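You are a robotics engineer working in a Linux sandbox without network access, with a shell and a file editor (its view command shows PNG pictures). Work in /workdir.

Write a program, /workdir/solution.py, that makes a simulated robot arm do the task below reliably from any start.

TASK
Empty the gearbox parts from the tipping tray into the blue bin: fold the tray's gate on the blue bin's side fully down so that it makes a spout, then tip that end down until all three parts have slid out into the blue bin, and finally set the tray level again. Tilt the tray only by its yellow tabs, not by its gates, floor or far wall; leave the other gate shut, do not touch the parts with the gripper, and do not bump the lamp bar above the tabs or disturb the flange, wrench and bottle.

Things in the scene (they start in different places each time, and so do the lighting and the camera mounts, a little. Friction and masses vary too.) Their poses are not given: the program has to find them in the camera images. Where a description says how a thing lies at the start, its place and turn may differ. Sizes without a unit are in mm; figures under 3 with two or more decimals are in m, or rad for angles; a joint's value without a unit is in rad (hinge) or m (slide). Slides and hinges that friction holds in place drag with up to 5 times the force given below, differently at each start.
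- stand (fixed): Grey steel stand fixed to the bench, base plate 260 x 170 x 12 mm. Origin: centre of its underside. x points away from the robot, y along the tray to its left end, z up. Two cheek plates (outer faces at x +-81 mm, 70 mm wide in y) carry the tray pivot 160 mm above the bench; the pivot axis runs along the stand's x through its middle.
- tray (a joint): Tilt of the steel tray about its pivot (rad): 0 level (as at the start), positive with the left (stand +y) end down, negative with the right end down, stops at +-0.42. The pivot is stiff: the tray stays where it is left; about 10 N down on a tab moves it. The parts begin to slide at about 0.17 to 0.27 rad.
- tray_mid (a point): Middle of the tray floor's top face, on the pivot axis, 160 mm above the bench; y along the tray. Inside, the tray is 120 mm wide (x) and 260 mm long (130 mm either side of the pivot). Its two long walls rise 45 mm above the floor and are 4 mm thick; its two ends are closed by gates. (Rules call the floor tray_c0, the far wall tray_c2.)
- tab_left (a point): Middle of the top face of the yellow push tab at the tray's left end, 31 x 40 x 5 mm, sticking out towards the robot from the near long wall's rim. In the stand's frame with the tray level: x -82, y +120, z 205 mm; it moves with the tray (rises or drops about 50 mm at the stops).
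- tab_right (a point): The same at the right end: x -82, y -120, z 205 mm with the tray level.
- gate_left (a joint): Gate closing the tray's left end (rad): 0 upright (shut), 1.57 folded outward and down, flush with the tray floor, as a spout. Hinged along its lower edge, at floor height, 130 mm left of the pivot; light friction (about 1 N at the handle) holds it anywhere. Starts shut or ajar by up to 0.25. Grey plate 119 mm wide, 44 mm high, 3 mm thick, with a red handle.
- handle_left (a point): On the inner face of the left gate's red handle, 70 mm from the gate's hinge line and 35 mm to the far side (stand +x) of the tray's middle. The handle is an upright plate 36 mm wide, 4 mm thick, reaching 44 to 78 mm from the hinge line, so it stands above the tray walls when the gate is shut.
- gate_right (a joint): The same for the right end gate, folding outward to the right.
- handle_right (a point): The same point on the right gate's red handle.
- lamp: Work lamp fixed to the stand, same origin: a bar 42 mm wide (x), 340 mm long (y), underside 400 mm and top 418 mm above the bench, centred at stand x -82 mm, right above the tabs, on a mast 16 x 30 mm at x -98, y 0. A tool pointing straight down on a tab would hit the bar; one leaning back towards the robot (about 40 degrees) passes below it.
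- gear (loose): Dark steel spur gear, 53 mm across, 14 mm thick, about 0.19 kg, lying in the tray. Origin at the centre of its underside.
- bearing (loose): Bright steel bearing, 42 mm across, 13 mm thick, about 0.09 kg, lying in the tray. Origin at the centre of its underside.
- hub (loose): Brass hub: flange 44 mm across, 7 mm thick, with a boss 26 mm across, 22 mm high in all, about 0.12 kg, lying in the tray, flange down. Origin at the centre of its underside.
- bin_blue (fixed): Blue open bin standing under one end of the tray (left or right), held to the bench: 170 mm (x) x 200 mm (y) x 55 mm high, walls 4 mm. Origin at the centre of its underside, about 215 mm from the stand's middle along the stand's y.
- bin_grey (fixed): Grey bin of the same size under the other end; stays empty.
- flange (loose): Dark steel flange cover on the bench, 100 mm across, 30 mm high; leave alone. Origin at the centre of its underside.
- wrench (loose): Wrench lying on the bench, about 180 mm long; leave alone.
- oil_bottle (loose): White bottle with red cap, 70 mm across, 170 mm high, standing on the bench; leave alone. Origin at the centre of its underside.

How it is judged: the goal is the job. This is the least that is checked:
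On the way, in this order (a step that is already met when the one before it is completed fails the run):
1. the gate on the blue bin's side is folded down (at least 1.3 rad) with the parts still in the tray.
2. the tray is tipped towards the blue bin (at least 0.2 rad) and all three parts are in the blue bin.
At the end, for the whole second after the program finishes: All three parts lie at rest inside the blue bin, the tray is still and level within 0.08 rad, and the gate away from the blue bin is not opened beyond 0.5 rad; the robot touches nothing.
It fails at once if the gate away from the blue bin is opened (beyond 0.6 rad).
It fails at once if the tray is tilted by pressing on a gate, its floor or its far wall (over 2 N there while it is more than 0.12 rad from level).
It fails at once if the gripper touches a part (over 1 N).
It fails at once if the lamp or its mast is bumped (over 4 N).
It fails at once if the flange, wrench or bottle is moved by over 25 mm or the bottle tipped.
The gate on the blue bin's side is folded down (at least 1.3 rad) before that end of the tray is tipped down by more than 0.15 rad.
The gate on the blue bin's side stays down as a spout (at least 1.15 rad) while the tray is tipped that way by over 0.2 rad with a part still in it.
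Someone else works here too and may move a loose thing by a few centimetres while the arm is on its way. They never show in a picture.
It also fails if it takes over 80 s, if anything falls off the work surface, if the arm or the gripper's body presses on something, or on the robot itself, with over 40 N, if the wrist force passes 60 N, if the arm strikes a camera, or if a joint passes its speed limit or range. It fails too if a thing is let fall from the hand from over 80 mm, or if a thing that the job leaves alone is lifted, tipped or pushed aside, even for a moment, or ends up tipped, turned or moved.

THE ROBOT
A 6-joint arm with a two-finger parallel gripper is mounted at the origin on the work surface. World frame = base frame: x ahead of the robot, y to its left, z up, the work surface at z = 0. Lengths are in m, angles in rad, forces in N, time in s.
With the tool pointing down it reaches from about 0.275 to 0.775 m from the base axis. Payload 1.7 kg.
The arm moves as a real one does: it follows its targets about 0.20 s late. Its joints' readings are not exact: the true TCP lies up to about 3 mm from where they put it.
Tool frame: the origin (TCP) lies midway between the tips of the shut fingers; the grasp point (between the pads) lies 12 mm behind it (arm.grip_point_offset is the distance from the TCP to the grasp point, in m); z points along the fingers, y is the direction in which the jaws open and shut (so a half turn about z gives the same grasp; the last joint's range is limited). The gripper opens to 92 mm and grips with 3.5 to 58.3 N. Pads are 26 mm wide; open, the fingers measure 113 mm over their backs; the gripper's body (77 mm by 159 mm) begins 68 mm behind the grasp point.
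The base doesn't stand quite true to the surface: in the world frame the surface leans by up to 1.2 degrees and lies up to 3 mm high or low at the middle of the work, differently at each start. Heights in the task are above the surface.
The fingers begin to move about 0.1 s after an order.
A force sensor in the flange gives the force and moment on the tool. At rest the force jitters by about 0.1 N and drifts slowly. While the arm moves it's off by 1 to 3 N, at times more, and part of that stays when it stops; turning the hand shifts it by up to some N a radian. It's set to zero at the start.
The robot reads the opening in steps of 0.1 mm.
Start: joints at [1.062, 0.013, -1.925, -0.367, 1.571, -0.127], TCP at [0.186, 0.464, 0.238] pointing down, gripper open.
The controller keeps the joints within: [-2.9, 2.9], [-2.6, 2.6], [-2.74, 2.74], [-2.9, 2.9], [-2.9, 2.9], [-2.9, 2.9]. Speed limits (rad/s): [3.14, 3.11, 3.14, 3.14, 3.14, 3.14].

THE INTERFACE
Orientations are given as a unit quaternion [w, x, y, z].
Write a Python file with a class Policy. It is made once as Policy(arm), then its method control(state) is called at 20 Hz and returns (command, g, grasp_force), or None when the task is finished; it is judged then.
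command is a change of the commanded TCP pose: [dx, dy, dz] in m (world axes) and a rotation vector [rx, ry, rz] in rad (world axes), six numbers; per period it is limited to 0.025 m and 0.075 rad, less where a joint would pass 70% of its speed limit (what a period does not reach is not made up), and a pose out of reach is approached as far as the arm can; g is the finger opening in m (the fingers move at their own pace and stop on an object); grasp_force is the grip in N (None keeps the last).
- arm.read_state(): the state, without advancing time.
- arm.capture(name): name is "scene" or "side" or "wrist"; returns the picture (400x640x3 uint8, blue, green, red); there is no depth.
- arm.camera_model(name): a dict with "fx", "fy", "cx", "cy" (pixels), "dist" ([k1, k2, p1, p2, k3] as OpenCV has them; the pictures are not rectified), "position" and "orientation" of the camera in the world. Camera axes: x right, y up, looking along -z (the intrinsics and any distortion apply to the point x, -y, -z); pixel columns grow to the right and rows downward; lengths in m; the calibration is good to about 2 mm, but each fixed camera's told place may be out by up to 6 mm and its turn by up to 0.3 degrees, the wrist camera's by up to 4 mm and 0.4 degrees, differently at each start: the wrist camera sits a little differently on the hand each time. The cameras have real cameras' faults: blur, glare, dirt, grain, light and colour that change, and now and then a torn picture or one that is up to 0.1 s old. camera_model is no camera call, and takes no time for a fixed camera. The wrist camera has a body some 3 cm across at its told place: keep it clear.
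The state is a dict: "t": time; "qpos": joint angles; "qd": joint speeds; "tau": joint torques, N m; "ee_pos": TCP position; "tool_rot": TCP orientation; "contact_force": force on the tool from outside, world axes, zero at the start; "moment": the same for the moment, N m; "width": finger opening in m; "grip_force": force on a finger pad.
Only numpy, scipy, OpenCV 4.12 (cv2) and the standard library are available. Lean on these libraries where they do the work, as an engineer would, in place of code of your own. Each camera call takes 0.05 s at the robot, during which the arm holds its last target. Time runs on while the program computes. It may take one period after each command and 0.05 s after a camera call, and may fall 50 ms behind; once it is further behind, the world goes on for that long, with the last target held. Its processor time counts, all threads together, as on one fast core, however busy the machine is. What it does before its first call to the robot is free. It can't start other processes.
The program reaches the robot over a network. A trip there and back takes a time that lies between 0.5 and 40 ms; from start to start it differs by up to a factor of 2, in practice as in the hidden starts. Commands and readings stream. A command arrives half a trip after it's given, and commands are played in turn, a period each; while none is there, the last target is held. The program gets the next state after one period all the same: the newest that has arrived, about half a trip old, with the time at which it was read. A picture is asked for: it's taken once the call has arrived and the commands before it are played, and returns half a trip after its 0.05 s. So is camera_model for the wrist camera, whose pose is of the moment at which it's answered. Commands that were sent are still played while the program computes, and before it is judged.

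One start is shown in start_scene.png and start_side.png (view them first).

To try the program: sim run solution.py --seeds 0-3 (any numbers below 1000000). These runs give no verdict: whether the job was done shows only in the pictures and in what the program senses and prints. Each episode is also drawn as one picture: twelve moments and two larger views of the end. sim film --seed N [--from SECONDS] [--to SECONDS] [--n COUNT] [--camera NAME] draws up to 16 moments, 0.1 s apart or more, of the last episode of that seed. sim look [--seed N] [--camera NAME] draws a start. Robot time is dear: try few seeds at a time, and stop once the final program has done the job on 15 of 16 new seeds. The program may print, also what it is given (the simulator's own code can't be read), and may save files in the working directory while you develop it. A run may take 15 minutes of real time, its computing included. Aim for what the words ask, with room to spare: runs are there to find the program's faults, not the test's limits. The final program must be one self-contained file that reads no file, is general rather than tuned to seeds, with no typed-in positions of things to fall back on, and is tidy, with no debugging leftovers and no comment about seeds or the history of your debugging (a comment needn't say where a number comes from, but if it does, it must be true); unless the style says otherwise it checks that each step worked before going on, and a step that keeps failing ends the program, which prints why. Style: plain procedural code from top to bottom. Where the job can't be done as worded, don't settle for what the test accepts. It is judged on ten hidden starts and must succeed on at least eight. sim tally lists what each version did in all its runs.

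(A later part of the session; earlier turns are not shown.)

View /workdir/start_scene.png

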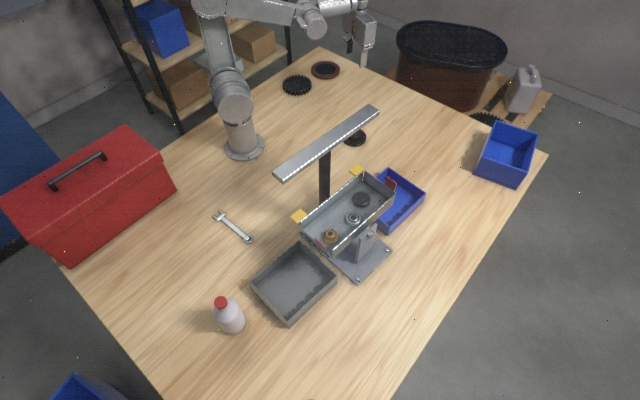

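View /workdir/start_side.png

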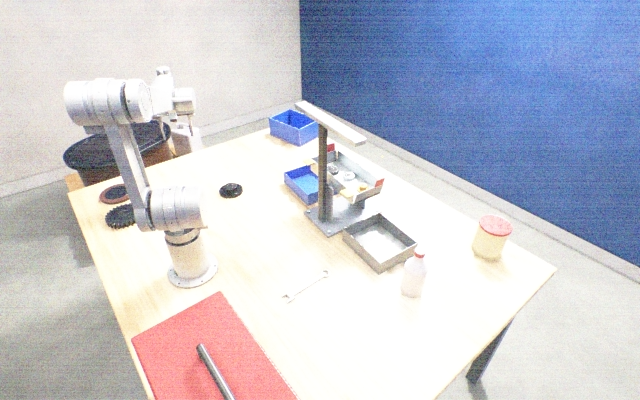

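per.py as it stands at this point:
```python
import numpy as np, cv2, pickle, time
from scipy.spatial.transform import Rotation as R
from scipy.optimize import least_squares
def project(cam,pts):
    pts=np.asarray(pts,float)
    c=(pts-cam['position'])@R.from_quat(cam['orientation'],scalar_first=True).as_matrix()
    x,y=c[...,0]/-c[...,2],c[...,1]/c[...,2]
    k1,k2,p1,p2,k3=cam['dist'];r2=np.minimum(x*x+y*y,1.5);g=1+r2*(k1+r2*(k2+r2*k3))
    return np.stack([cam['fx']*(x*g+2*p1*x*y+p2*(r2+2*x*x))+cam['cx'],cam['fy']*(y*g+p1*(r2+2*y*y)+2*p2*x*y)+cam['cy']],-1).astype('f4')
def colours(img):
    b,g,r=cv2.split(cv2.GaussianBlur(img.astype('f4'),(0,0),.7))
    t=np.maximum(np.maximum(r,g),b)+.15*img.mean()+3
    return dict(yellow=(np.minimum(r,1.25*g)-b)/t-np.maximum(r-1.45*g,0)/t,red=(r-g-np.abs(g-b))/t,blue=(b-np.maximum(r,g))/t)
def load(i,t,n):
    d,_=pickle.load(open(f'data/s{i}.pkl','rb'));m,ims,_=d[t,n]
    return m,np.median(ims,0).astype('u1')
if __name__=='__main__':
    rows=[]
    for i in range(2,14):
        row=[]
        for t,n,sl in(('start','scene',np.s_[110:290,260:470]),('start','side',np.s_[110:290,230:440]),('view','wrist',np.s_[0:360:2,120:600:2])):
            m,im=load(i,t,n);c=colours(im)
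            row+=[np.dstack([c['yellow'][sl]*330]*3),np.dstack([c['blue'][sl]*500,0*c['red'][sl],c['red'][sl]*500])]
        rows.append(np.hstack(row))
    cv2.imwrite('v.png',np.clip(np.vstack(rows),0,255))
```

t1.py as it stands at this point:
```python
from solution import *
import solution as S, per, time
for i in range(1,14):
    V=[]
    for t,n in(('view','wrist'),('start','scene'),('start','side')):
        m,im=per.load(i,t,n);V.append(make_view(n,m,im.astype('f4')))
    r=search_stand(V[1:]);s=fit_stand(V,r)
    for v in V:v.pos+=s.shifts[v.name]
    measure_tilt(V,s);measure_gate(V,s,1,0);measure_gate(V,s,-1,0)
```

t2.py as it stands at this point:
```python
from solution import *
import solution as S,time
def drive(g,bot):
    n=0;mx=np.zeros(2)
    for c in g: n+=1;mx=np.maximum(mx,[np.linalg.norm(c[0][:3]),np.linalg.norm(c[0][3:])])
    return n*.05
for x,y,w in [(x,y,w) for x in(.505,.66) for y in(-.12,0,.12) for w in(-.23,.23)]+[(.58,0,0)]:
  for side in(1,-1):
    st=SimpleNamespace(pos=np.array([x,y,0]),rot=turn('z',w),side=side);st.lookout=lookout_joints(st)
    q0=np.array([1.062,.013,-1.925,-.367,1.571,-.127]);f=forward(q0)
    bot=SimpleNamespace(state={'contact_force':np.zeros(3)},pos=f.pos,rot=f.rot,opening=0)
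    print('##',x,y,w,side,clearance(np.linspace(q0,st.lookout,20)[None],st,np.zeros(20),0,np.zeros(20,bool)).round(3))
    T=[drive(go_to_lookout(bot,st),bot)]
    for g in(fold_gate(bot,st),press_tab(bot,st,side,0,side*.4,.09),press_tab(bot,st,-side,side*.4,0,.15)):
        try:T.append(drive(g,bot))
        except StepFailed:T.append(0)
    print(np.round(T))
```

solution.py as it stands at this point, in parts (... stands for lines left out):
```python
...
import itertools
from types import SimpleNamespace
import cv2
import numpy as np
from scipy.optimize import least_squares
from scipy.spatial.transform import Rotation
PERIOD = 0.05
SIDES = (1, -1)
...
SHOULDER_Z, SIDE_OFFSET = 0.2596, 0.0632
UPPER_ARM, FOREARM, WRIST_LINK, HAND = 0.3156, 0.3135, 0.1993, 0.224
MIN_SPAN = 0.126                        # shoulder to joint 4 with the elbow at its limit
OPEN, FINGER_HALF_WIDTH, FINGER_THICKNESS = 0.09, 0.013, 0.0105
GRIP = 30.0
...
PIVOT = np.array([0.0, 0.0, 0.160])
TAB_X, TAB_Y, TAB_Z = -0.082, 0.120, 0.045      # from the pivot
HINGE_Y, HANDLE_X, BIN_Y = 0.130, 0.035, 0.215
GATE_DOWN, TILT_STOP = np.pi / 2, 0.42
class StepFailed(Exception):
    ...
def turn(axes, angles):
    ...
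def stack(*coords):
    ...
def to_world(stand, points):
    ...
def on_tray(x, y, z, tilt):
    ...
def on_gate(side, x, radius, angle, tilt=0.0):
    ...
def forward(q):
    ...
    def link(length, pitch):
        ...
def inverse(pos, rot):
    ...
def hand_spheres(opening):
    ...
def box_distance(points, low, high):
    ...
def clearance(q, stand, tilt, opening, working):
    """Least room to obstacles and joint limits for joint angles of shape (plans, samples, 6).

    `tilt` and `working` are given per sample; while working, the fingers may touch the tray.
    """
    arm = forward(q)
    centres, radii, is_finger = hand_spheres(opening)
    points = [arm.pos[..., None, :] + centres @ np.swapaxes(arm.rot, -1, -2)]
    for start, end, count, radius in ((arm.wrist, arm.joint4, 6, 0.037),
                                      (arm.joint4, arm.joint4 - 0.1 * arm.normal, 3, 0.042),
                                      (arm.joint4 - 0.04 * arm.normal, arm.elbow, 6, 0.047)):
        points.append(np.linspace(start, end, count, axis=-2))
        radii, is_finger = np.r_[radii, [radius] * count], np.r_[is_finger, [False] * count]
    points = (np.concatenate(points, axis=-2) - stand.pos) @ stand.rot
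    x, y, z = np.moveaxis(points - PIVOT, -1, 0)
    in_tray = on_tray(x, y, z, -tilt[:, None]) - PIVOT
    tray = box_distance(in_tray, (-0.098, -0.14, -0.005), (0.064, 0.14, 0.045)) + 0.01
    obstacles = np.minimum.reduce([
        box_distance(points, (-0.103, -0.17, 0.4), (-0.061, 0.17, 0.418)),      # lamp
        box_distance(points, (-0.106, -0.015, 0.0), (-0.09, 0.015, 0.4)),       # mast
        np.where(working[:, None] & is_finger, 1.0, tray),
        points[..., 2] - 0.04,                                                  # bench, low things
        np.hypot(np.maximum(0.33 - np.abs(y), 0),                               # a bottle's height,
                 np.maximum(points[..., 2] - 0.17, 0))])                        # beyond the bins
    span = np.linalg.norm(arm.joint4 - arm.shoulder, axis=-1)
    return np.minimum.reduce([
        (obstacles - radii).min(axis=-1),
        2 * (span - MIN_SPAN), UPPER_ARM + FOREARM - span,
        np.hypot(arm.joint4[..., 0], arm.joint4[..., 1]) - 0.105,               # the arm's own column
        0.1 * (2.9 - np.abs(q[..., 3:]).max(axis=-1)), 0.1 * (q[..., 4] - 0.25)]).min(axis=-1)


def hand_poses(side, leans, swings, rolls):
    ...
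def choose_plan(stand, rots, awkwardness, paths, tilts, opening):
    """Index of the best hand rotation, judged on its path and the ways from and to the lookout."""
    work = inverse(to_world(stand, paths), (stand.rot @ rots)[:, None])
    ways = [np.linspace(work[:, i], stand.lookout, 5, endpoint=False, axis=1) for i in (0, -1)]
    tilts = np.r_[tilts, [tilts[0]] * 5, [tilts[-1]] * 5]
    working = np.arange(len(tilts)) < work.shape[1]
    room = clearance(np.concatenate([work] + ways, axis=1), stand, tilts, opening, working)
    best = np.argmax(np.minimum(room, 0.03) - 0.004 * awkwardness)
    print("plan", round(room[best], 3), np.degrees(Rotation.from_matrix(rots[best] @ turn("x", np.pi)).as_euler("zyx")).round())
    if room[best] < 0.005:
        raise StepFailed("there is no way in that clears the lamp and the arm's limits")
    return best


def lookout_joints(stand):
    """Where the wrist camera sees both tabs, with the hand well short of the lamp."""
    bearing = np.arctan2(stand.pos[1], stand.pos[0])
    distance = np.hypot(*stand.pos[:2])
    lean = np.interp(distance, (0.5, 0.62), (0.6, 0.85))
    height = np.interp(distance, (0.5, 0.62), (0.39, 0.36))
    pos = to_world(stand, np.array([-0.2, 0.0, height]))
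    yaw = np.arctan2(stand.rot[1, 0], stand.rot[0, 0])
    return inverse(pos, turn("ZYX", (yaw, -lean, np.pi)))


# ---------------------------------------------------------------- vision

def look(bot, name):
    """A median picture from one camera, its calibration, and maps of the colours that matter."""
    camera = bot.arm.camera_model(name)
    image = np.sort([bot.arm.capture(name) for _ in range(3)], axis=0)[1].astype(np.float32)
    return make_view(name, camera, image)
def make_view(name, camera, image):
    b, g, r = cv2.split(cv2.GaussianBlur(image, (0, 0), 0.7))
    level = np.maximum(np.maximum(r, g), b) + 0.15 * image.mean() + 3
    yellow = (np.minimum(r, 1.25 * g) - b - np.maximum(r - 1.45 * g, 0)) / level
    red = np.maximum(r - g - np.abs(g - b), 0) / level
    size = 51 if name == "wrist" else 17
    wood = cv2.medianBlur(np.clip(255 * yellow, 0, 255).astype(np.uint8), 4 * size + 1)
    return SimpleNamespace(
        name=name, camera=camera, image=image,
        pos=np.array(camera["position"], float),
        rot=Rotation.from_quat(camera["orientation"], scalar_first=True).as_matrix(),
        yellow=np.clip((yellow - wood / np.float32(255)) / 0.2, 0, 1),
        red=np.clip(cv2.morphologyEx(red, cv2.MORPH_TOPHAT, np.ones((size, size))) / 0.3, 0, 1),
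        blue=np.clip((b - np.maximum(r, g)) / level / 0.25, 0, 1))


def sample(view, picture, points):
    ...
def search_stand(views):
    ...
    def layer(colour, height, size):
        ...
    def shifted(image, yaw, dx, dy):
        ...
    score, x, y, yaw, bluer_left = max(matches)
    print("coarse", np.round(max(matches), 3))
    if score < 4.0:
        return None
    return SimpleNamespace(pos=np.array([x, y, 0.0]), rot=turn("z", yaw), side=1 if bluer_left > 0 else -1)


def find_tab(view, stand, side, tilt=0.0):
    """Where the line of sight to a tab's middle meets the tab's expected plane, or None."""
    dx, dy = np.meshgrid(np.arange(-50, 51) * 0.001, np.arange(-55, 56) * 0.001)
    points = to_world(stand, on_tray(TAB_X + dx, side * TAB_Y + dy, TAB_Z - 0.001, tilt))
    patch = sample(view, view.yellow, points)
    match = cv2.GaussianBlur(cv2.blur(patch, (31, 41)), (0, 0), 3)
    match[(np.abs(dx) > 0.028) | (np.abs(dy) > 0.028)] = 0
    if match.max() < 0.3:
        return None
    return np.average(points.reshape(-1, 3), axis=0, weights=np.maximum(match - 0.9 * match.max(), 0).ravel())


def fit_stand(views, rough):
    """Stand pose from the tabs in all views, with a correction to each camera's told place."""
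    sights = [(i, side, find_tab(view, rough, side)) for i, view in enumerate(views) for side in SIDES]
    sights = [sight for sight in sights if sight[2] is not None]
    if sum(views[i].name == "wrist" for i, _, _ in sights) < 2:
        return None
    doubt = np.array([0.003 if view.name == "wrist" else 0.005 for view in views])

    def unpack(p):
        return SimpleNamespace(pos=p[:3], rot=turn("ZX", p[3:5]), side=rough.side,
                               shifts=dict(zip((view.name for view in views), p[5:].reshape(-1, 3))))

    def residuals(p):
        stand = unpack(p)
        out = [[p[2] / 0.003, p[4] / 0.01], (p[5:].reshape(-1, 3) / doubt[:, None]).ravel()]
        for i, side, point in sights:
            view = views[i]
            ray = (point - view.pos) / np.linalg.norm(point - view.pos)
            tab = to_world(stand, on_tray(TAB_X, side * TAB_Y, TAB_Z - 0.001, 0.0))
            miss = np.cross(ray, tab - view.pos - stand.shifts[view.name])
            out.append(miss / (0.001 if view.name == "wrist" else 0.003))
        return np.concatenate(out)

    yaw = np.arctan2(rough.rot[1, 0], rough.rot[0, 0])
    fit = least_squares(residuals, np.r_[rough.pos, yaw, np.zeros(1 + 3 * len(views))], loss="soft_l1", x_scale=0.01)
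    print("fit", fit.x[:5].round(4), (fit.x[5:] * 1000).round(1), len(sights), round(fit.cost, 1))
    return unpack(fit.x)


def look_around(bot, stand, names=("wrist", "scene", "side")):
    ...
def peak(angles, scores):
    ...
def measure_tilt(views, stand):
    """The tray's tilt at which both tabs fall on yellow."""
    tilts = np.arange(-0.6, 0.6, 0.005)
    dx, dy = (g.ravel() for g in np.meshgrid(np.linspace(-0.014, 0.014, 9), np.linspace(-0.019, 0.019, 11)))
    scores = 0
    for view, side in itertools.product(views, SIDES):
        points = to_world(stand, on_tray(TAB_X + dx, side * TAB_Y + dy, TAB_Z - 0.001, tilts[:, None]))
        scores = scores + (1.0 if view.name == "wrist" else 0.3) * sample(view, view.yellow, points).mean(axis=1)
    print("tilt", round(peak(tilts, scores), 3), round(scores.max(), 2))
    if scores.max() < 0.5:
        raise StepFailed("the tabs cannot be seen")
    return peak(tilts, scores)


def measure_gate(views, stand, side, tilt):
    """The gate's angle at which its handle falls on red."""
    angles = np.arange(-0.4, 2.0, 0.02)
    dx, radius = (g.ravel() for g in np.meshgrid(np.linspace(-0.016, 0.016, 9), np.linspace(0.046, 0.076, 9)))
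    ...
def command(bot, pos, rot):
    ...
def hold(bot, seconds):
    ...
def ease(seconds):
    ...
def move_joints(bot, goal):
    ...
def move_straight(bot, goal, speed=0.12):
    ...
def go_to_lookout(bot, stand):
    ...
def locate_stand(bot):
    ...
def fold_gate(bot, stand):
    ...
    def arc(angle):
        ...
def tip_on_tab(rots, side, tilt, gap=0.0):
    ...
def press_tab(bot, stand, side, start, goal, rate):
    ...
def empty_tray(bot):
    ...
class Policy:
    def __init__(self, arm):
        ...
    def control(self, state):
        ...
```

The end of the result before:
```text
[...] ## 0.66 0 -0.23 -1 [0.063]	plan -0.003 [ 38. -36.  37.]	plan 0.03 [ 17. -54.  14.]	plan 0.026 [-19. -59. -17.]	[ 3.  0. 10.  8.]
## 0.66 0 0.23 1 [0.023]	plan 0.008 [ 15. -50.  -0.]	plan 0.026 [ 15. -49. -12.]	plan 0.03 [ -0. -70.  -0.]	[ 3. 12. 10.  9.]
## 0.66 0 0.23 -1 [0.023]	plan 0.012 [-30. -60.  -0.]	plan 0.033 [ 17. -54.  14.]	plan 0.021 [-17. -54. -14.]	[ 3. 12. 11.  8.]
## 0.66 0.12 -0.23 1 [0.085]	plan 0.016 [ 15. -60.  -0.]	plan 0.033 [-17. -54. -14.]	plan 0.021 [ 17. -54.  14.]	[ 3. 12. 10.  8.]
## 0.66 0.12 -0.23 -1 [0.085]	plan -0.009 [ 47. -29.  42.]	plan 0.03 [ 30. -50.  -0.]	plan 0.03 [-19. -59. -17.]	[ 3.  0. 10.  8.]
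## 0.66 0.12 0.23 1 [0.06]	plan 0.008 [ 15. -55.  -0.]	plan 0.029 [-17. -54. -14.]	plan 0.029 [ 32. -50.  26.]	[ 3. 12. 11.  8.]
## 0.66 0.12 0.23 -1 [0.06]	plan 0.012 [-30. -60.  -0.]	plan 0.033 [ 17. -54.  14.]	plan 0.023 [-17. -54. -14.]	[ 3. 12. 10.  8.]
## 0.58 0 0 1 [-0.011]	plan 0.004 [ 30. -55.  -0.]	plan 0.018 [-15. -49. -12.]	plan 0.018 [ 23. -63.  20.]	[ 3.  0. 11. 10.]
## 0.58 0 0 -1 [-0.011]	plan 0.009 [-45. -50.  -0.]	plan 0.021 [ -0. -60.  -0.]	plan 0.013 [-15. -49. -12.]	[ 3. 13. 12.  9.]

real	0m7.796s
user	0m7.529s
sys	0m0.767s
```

```bash
cd /workdir; cat > t3.py <<'E'
from solution import *
import per,io,contextlib
rows=[]
for i in range(1,14):
    V=[]
    for t,n in(('view','wrist'),('start','scene'),('start','side')):
        m,im=per.load(i,t,n);V.append(make_view(n,m,im.astype('f4')))
    with contextlib.redirect_stdout(io.StringIO()): r=search_stand(V[1:])
    row=[]
    for v in V:
      for side in SIDES:
        dy,dx=np.meshgrid(-np.arange(-55,56)*.001,-np.arange(-55,56)*.001)
        P=to_world(r,on_tray(TAB_X+dx,side*TAB_Y+dy,TAB_Z-.001,0))
        a=sample(v,v.image,P);a=np.clip(a*230/np.percentile(a,98),0,255).astype('u1');b=np.dstack([sample(v,v.yellow,P)*255]*3).astype('u1')
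        p=find_tab(v,r,side)
        if p is not None:
            l=(p-r.pos)@r.rot;u,w=55-(l[1]-side*TAB_Y)*1e3,55-(l[0]-TAB_X)*1e3
            for im in(a,b):cv2.rectangle(im,(int(u-20),int(w-15.5)),(int(u+20),int(w+15.5)),(0,0,255),1)
        row+=[a,b]
    rows.append(np.hstack(row))
cv2.imwrite('v.png',cv2.resize(np.vstack(rows),None,fx=1.3,fy=1.3))
E
python3 t3.py
```

View /workdir/v.png

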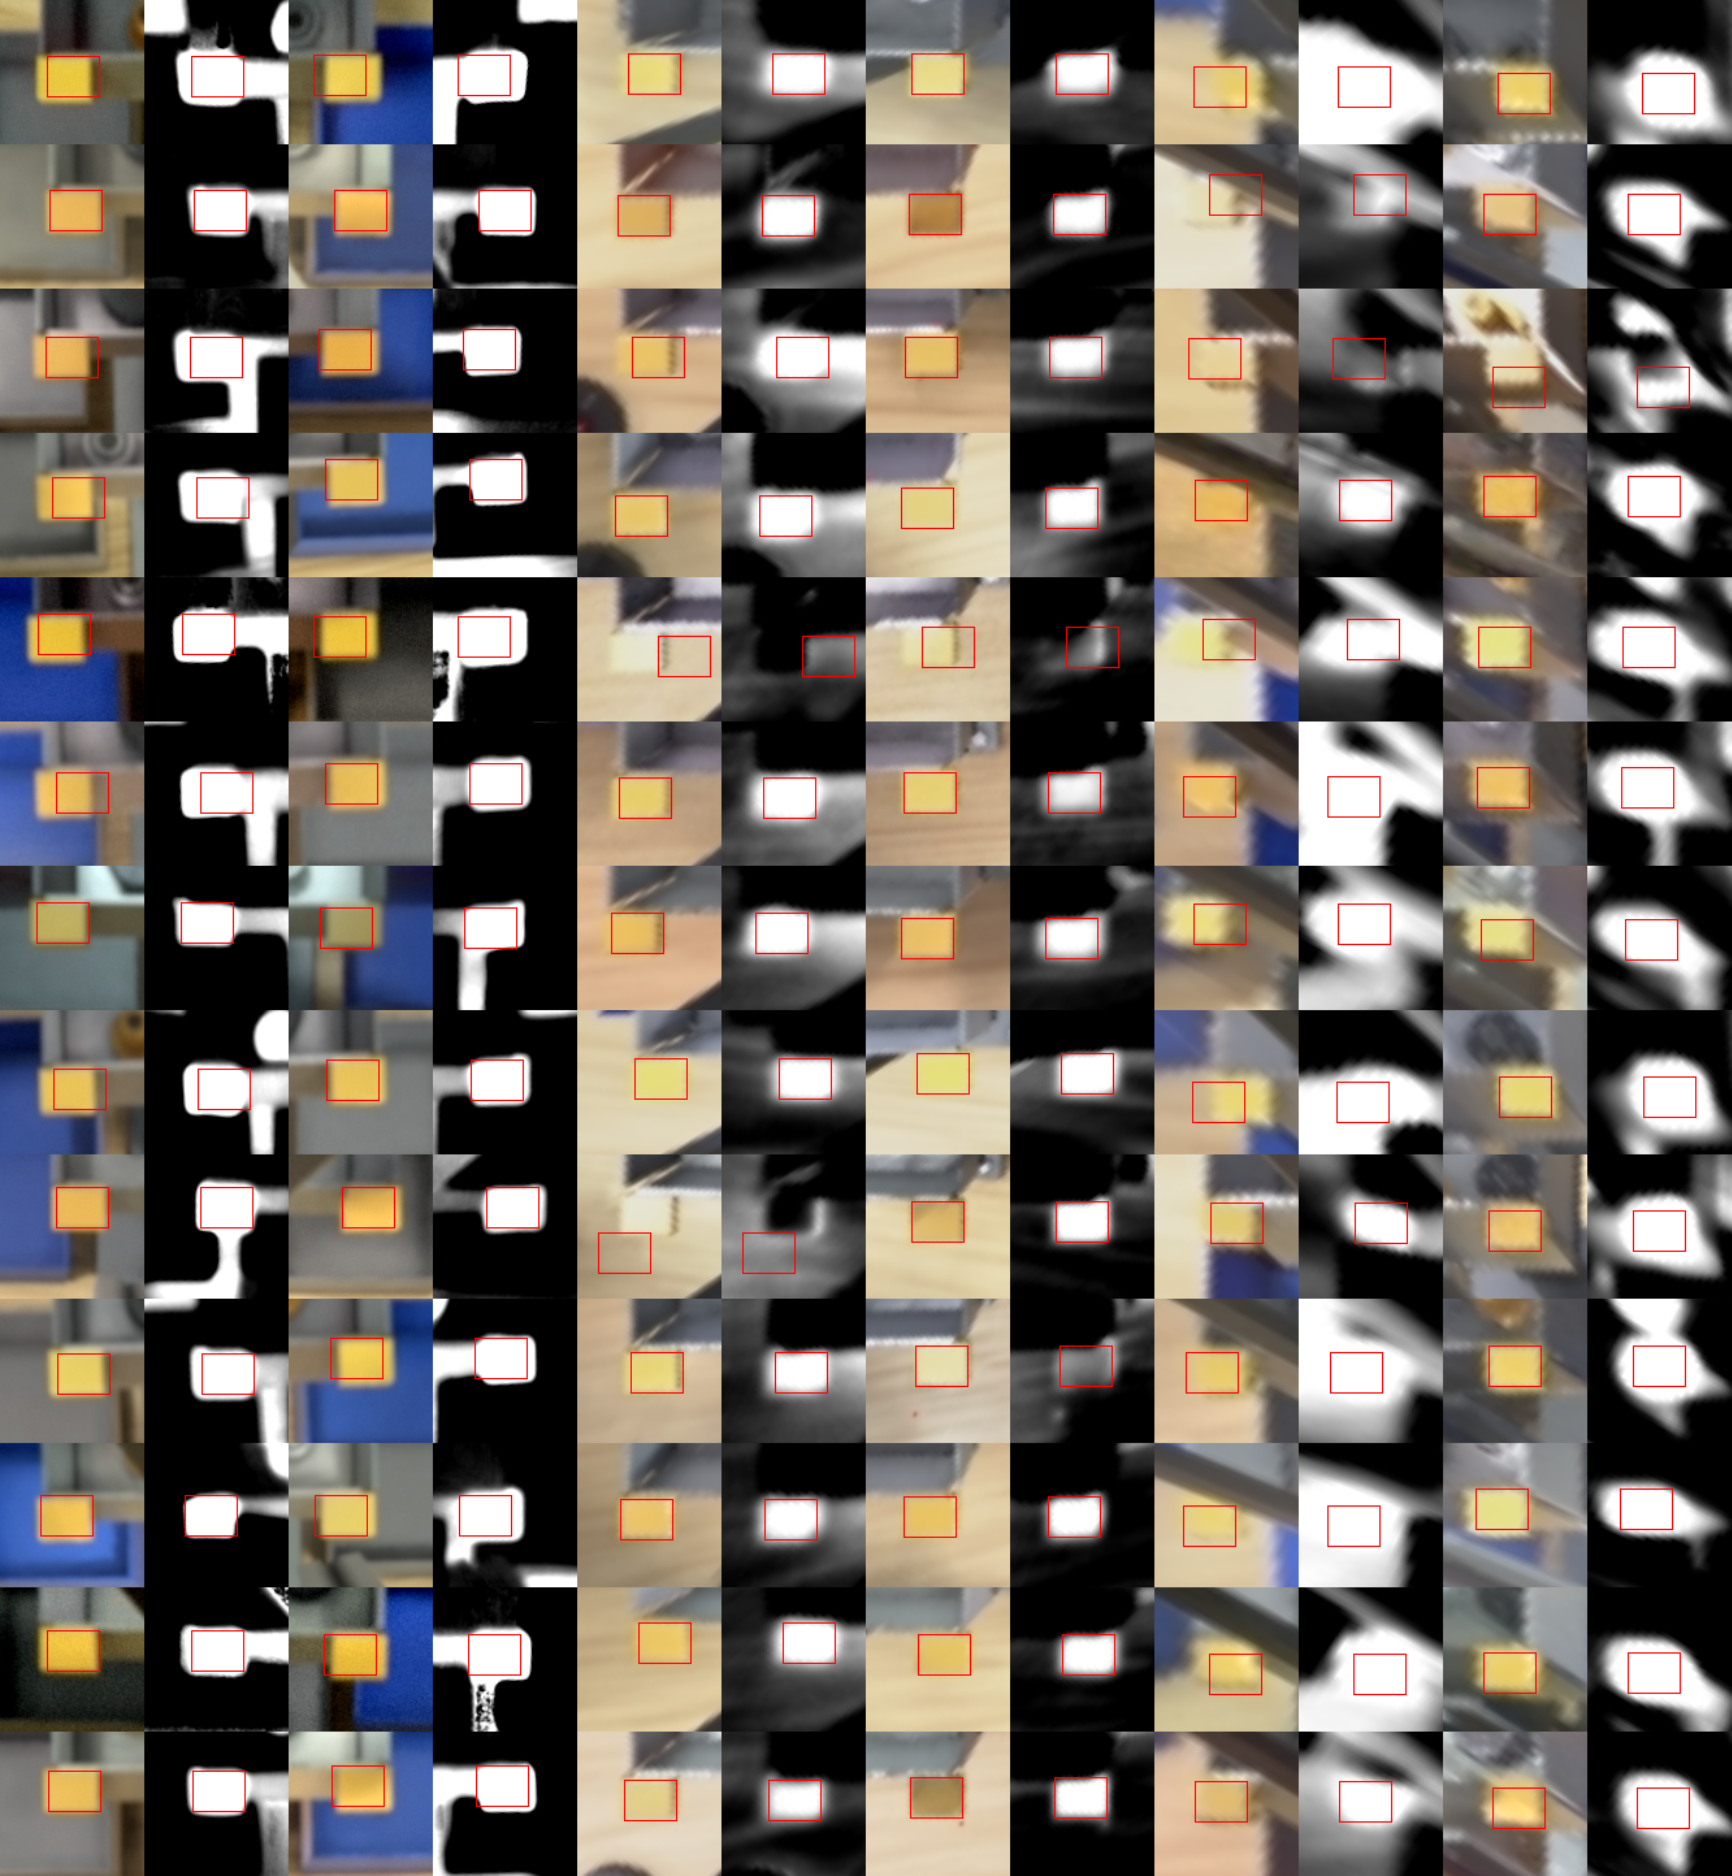

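```bash
cd /workdir; python3 - <<'E'
s=open('solution.py').read()
a=s.index("def find_tab");b=s.index("def fit_stand")
s=s[:a]+'''def find_tab(view, stand, side, tilt=0.0):
    """Where the line of sight to a tab's middle meets the tab's expected plane, or None."""
    dx, dy = np.meshgrid(np.arange(-55, 56) * 0.001, np.arange(-60, 61) * 0.001)
    points = to_world(stand, on_tray(TAB_X + dx, side * TAB_Y + dy, TAB_Z - 0.001, tilt))
    patch = sample(view, view.gold, points)
    near = (np.abs(dx) < 0.026) & (np.abs(dy) < 0.026)
    high, low = cv2.blur(patch, (21, 29))[near].max(), np.percentile(patch, 75)
    if high < 1.15 * low or high <= 0:
        return None
    low = max(low, 0.25 * high)
    mask = np.clip(3 * (patch - low) / (high - low) - 1, 0, 1)
    inner, outer = cv2.blur(mask, (31, 41)), cv2.blur(mask, (45, 55))
    match = near * cv2.GaussianBlur(2 * (inner - outer), (0, 0), 1.5)
    if match.max() < 0.55:
        return None
    return np.average(points.reshape(-1, 3), axis=0, weights=np.maximum(match - 0.85 * match.max(), 0).ravel())


'''+s[b:]
s=s.replace('''        yellow=np.clip((yellow - wood / np.float32(255)) / 0.2, 0, 1),
''','''        gold=yellow * np.sqrt(level) if name == "wrist" else yellow,
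        yellow=np.clip((yellow - wood) / 0.2, 0, 1),
''')
s=s.replace('''    wood = cv2.medianBlur(np.clip(255 * yellow, 0, 255).astype(np.uint8), 4 * size + 1)
''','''    wood = cv2.morphologyEx(np.maximum(yellow, np.median(yellow[100:300, 160:480])), cv2.MORPH_OPEN, np.ones((size, size)))
''')
open('solution.py','w').write(s)
E
sed -i 's/sample(v,v.yellow,P)\*255/np.clip(sample(v,v.gold,P)\/sample(v,v.gold,P).max(),0,1)*255/' t3.py; python3 t3.py;python3 t1.py | paste - - - - -
```

View /workdir/v.png

```text
coarse [ 8.097  0.58   0.11   0.21  -1.785]	fit [ 0.5806  0.1186 -0.0024  0.2126 -0.0012] [ 0.3 -2.1  0.2  0.2  1.8  1.2 -1.   4.   5.4] 6 2.0	tilt 0.003 2.98	gate 0.176 1.8	gate 0.129 2.66
coarse [ 9.193  0.52  -0.02  -0.175 -1.913]	fit [ 0.5228 -0.0212  0.     -0.1727  0.0009] [-0.2  0.7  0.7  0.7 -2.  -2.2 -0.  -0.   0. ] 4 0.3	tilt -0.002 2.99	gate 0.305 1.71	gate 0.185 1.67
coarse [ 7.442  0.52  -0.045  0.035 -1.819]	fit [ 0.5239 -0.0372 -0.0011  0.0495 -0.0015] [-0.6 -0.9  0.8  1.8  2.7  0.6 -0.   0.  -0. ] 4 0.6	tilt 0.012 2.6	gate 0.111 1.68	gate 0.198 1.56
coarse [ 8.767  0.515 -0.07  -0.21  -1.822]	fit [ 0.5243 -0.0637  0.0011 -0.1638 -0.0031] [-3.2  0.6 -0.2  6.7 -1.3 -4.9  2.2 -0.4  1.2] 5 2.4	tilt 0.001 2.98	gate 0.131 1.96	gate 0.308 1.57
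coarse [ 6.504  0.59   0.025 -0.105  0.849]	fit [ 0.5979  0.0354  0.0007 -0.0969  0.0044] [-0.9  0.1 -1.2 -0.   0.  -0.   2.8 -0.3  1.1] 4 0.8	tilt -0.009 2.57	gate 0.133 2.45	gate 0.271 2.31
coarse [ 8.377  0.645 -0.04  -0.07   0.856]	fit [ 6.464e-01 -3.330e-02  1.800e-03 -4.480e-02  5.000e-04] [-0.5  0.3 -1.   1.2  0.3 -0.5  0.3 -1.  -1.3] 6 0.7	tilt -0.0 2.91	gate 0.078 2.76	gate 0.258 2.88
coarse [ 9.437  0.605  0.085 -0.105 -1.822]	fit [ 0.6111  0.091   0.0018 -0.1163  0.0026] [-1.8  0.2 -1.5  2.   0.2 -1.8  2.7 -0.9  1.2] 6 1.6	tilt 0.001 3.06	gate 0.187 2.68	gate 0.259 2.7
coarse [7.402 0.63  0.01  0.14  0.862]	fit [ 0.6281  0.0124 -0.002   0.1319 -0.0036] [ 0.8 -1.4 -0.3 -3.   2.1  3.2  0.5  1.7  3.4] 5 1.4	tilt 0.0 3.1	gate 0.158 1.89	gate 0.154 2.88
coarse [ 6.689  0.545 -0.095  0.14   1.043]	fit [ 0.5547 -0.0996  0.0009  0.1323 -0.0033] [-3.2  1.2 -1.3  2.4 -1.3 -1.8  6.2 -2.   3.3] 5 2.5	tilt -0.002 2.85	gate 0.192 1.06	gate 0.14 1.45
coarse [ 7.968  0.62  -0.06  -0.175 -1.816]	fit [ 6.230e-01 -5.920e-02 -6.000e-04 -1.336e-01  1.700e-03] [-0.5  1.   1.  -0.7 -0.5 -0.2  2.3 -2.4 -0.8] 5 1.0	tilt -0.003 2.69	gate 0.095 2.71	gate 0.223 2.17
coarse [ 8.205  0.54   0.035 -0.21   0.529]	fit [ 0.5418  0.0436 -0.002  -0.2025 -0.0013] [-1.  -0.2  5.1  3.8  1.7 -0.2 -0.5 -1.1 -2.7] 6 2.5	tilt 0.001 3.1	gate 0.039 1.59	gate 0.223 1.8
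coarse [ 8.91   0.58   0.11  -0.105 -1.94 ]	fit [ 0.583   0.1088 -0.0012 -0.1286 -0.007 ] [-1.2 -0.4 -0.5 -1.2  4.8  4.   8.3 -2.8  1.5] 6 2.8	tilt 0.016 3.12	gate 0.291 2.51	gate 0.143 2.03
coarse [ 9.143  0.56  -0.015 -0.105 -1.937]	fit [ 5.664e-01 -1.560e-02  6.000e-04 -9.590e-02 -1.000e-04] [-2.6  0.3 -1.1  2.1  0.2 -0.5  4.8 -1.2  2. ] 6 1.3	tilt 0.002 2.98	gate 0.058 2.71	gate 0.182 2.53
```

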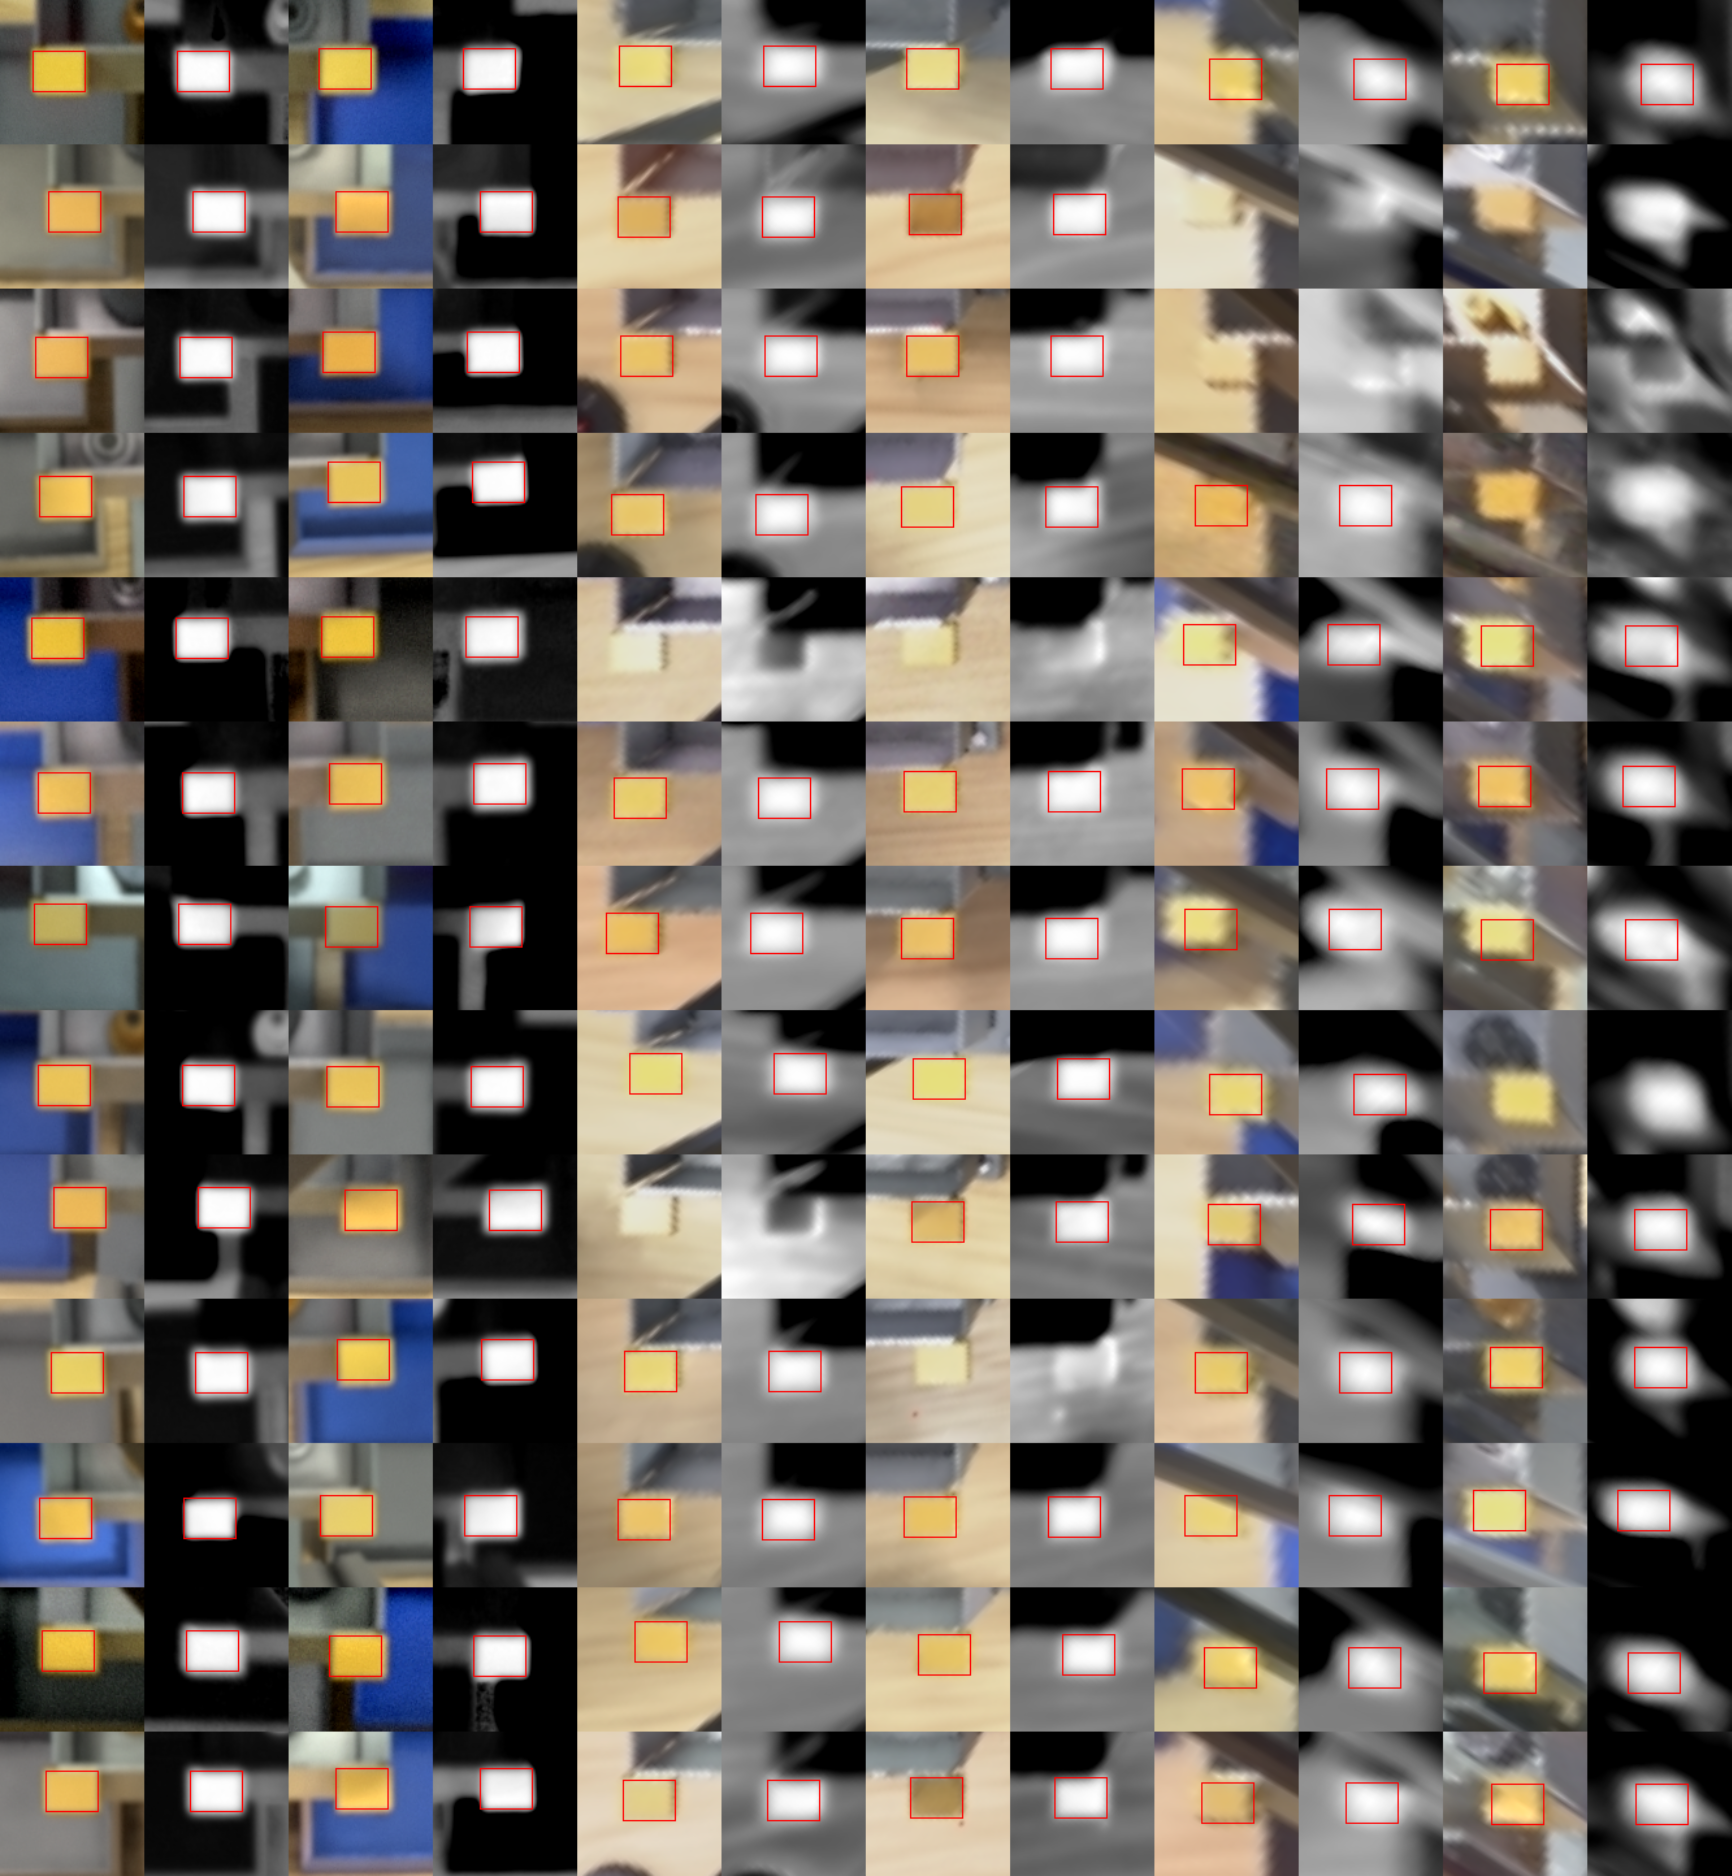

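```bash
cd /workdir; python3 - <<'E'
s=open('solution.py').read()
a=s.index("    bearing = np.arctan2");b=s.index("# ---------------------------------------------------------------- vision")
s=s[:a]+'''    distance = np.hypot(*stand.pos[:2])
    bearing = np.arctan2(stand.pos[1], stand.pos[0])
    lean = np.interp(distance, (0.5, 0.62), (0.58, 0.72))
    pos = turn("z", bearing) @ (distance - 0.21, 0.0, 0.41)
    return inverse(pos, turn("ZYX", (bearing, -lean, np.pi)))


'''+s[b:]
s=s.replace('''        np.hypot(arm.joint4[..., 0], arm.joint4[..., 1]) - 0.105,               # the arm's own column
''','''        box_distance(arm.joint4, (0, 0, 0), (0, 0, SHOULDER_Z)) - 0.105,        # the arm's own column
''')
s=s.replace('''    print("tilt", round(peak(tilts, scores), 3), round(scores.max(), 2))
    if scores.max() < 0.5:
        raise StepFailed("the tabs cannot be seen")
    return peak(tilts, scores)
''','''    if scores.max() < 0.5:
        raise StepFailed("the tabs cannot be seen")
    rough, wrist = peak(tilts, scores), views[0]
    sights = [(side, find_tab(wrist, stand, side, rough)) for side in SIDES]
    misses = [(sight_miss(wrist.pos, point, tab_middle(stand, side, tilts)) ** 2).sum(axis=1)
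              for side, point in sights if point is not None]
    print("tilt", round(rough, 3), round(scores.max(), 2), [(tilts[m.argmin()].round(3), (1e3 * m.min() ** .5).round(1)) for m in misses])
    return tilts[sum(misses).argmin()] if misses else rough
''')
s=s.replace('''def fit_stand(''','''def tab_middle(stand, side, tilt):
    return to_world(stand, on_tray(TAB_X, side * TAB_Y, TAB_Z - 0.001, tilt))


def sight_miss(eye, seen, points):
    """By how much the line of sight from `eye` through `seen` misses points, as vectors."""
    return np.cross((seen - eye) / np.linalg.norm(seen - eye), points - eye)


def fit_stand(''')
s=s.replace('''            ray = (point - view.pos) / np.linalg.norm(point - view.pos)
            tab = to_world(stand, on_tray(TAB_X, side * TAB_Y, TAB_Z - 0.001, 0.0))
            miss = np.cross(ray, tab - view.pos - stand.shifts[view.name])
''','''            miss = sight_miss(view.pos, point, tab_middle(stand, side, 0.0) - stand.shifts[view.name])
''')
open('solution.py','w').write(s)
E
cat > t2.py <<'E'
import numpy as np,re
src=open('solution.py').read()
src=src.replace("    obstacles = np.minimum.reduce([","    obstacles = KEEP1([").replace("    return np.minimum.reduce([\n        (obstacles","    G['r']=radii\n    return KEEP2([\n        (obstacles")
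src=re.sub(r'    print\("plan".*\n','',src).replace("    if room[best] <","    WHY(best,room,rots)\n    if room[best] <")
G={}
def KEEP1(l): G['o']=l;return np.minimum.reduce(l)
def KEEP2(l): G['l']=l;return np.minimum.reduce(l)
def WHY(b,room,rots):
    d=dict(zip(['lamp','mast','tray','bench','bottle'],[(o[b]-G['r']).min(-1) for o in G['o']]));d.update(zip(['span','reach','col','q','q5'],[l[b] for l in G['l'][1:]]))
    e=np.degrees(Rotation.from_matrix(rots[b]@turn('x',np.pi)).as_euler('ZYZ'))
    print(' |',int(room[b]*1e3),'(%.0f %.0f %.0f)'%(e[1],e[0]%360-180,e[2]%360-180),*[f'{k}@{v.argmin()}' for k,v in d.items() if v.min()<min(room[b]+.003,.025)],end='')
exec(src)
def drive(g,bot):
    n=0
    for c in g:
        n+=1;assert np.linalg.norm(c[0][:3])<.024 and np.linalg.norm(c[0][3:])<.072
    return n*.05
for x,y,w in [(x,y,w) for x in(.515,.66) for y in(-.12,0,.12) for w in(-.22,.22)]+[(.58,0,0)]:
  for side in(1,-1):
    st=SimpleNamespace(pos=np.array([x,y,0]),rot=turn('z',w),side=side);st.lookout=lookout_joints(st)
    q0=np.array([1.062,.013,-1.925,-.367,1.571,-.127]);f=forward(q0)
    bot=SimpleNamespace(state={'contact_force':np.zeros(3)},pos=f.pos,rot=f.rot,opening=0)
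    print(x,y,w,side,int(1e3*clearance(np.linspace(q0,st.lookout,20)[None],st,np.zeros(20),0,np.zeros(20,bool))[0]),end='')
    T=[drive(go_to_lookout(bot,st),bot)]
    for g in(fold_gate(bot,st),press_tab(bot,st,side,0,side*.4,.09),press_tab(bot,st,-side,side*.4,0,.15)):
        try:T.append(drive(g,bot))
        except StepFailed:T.append(0)
    print('',np.round(T))
E
python3 t2.py
```

```text
0.515 -0.12 -0.22 1 52 | -3 (50 -50 0) lamp@11 | -3 (40 0 30) lamp@8 | 19 (65 40 -30) mast@8 q@4 [4. 0. 0. 9.]
0.515 -0.12 -0.22 -1 52 | 0 (50 20 -30) bottle@7 | 20 (60 30 -30) lamp@14 mast@9 | 0 (45 -10 30) lamp@1 mast@8 [ 4.  0. 11.  0.]
0.515 -0.12 0.22 1 11 | -7 (50 -50 0) lamp@13 bottle@7 | -3 (45 40 0) mast@1 | 3 (45 10 0) mast@13 [4. 0. 0. 0.]
0.515 -0.12 0.22 -1 11 | -4 (75 50 -15) lamp@16 mast@13 bottle@6 | 4 (40 0 30) lamp@13 mast@14 | -3 (45 30 0) lamp@1 mast@0 [4. 0. 0. 0.]
0.515 0 -0.22 1 53 | -3 (65 -50 -0) lamp@11 bottle@7 | -3 (55 -50 -30) lamp@7 | 11 (70 60 -30) lamp@1 q@1 [ 3.  0.  0. 10.]
0.515 0 -0.22 -1 53 | -3 (60 40 0) lamp@12 bottle@7 | 13 (65 50 -30) lamp@14 | -3 (55 -40 0) lamp@13 mast@13 [ 3.  0. 11.  0.]
0.515 0 0.22 1 16 | -3 (50 -50 0) lamp@11 mast@12 | -3 (60 -70 -30) lamp@7 | 15 (70 50 -30) lamp@13 mast@7 [ 3.  0.  0. 11.]
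0.515 0 0.22 -1 16 | -2 (65 30 0) lamp@12 mast@12 bottle@7 | 13 (60 30 0) lamp@13 mast@8 | -3 (45 40 0) lamp@1 mast@0 [ 3.  0. 12.  0.]
0.515 0.12 -0.22 1 51 | -14 (55 0 0) lamp@12 mast@12 | -3 (70 -50 -30) lamp@7 mast@8 q@5 | -3 (65 -30 0) lamp@13 mast@1 [3. 0. 0. 0.]
0.515 0.12 -0.22 -1 51 | -5 (50 50 -15) lamp@11 bottle@7 span@0 | 3 (65 70 -30) lamp@13 bottle@4 | -3 (60 -50 0) lamp@7 mast@7 [3. 0. 0. 0.]
0.515 0.12 0.22 1 8 | -3 (50 -50 0) lamp@11 | -3 (40 0 30) lamp@8 mast@13 | 19 (65 40 -30) mast@8 q@4 [3. 0. 0. 9.]
0.515 0.12 0.22 -1 8 | 0 (50 20 -30) bottle@7 | 20 (60 40 -30) lamp@12 | -3 (45 20 0) lamp@13 mast@0 [ 3.  0. 11.  0.]
0.66 -0.12 -0.22 1 62 | 4 (55 0 30) lamp@16 mast@12 | 21 (50 -20 30) lamp@1 mast@14 | 23 (55 20 0) lamp@7 mast@8 [ 3.  0. 11.  8.]
0.66 -0.12 -0.22 -1 62 | 9 (50 -0 -45) lamp@2 bottle@7 | 28 (55 10 0) | 15 (50 -10 0) lamp@3 mast@8 [ 3. 12. 11.  8.]
0.66 -0.12 0.22 1 39 | 13 (60 0 15) bench@7 bottle@8 | 28 (50 -10 30) | 8 (45 10 0) lamp@3 mast@13 [ 3. 13. 11.  8.]
0.66 -0.12 0.22 -1 39 | -6 (75 30 0) mast@12 | 9 (50 -10 30) mast@14 | 25 (60 -20 30) [ 3.  0. 11.  9.]
0.66 0 -0.22 1 62 | -3 (50 -40 0) lamp@11 | 8 (50 0 0) mast@8 | 26 (60 20 -30) [ 3.  0. 11.  9.]
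0.66 0 -0.22 -1 62 | -3 (50 40 -15) lamp@1 bottle@7 | 24 (50 10 0) lamp@8 | 9 (50 -20 0) lamp@3 mast@8 [ 3.  0. 11.  8.]
0.66 0 0.22 1 54 | 12 (55 -0 15) lamp@2 | 25 (50 -10 30) | 16 (50 20 0) mast@8 [ 3. 13. 11.  8.]
0.66 0 0.22 -1 54 | 1 (50 -0 -45) lamp@16 mast@18 | 19 (50 10 0) mast@14 | 23 (55 -10 0) mast@1 [ 3.  0. 11.  9.]
0.66 0.12 -0.22 1 79 | -7 (55 -30 0) lamp@17 mast@12 | -3 (45 10 0) lamp@13 mast@8 | 20 (55 10 0) lamp@13 mast@1 bottle@4 [3. 0. 0. 9.]
0.66 0.12 -0.22 -1 79 | -3 (50 50 -15) bottle@7 | 18 (55 0 0) lamp@8 mast@1 | 0 (45 10 -30) lamp@3 mast@13 [ 3.  0. 12.  0.]
0.66 0.12 0.22 1 62 | 8 (55 -0 15) mast@12 | 19 (55 -10 0) lamp@13 | 21 (50 20 0) lamp@1 mast@8 [ 3. 13. 11.  8.]
0.66 0.12 0.22 -1 62 | 8 (50 -0 -45) lamp@16 bottle@7 | 27 (55 10 0) | 15 (50 -10 0) lamp@3 mast@1 [ 3. 12. 11.  8.]
0.58 0 0 1 54 | -1 (50 -10 15) lamp@16 mast@12 | 5 (45 0 0) lamp@1 mast@13 | 19 (55 10 0) lamp@13 mast@9 [ 3.  0. 12.  9.]
0.58 0 0 -1 54 | 3 (50 10 -30) lamp@2 mast@13 bottle@7 | 19 (50 10 0) lamp@13 | 5 (50 -20 0) lamp@13 mast@8 [ 3.  0. 12.  9.]
```

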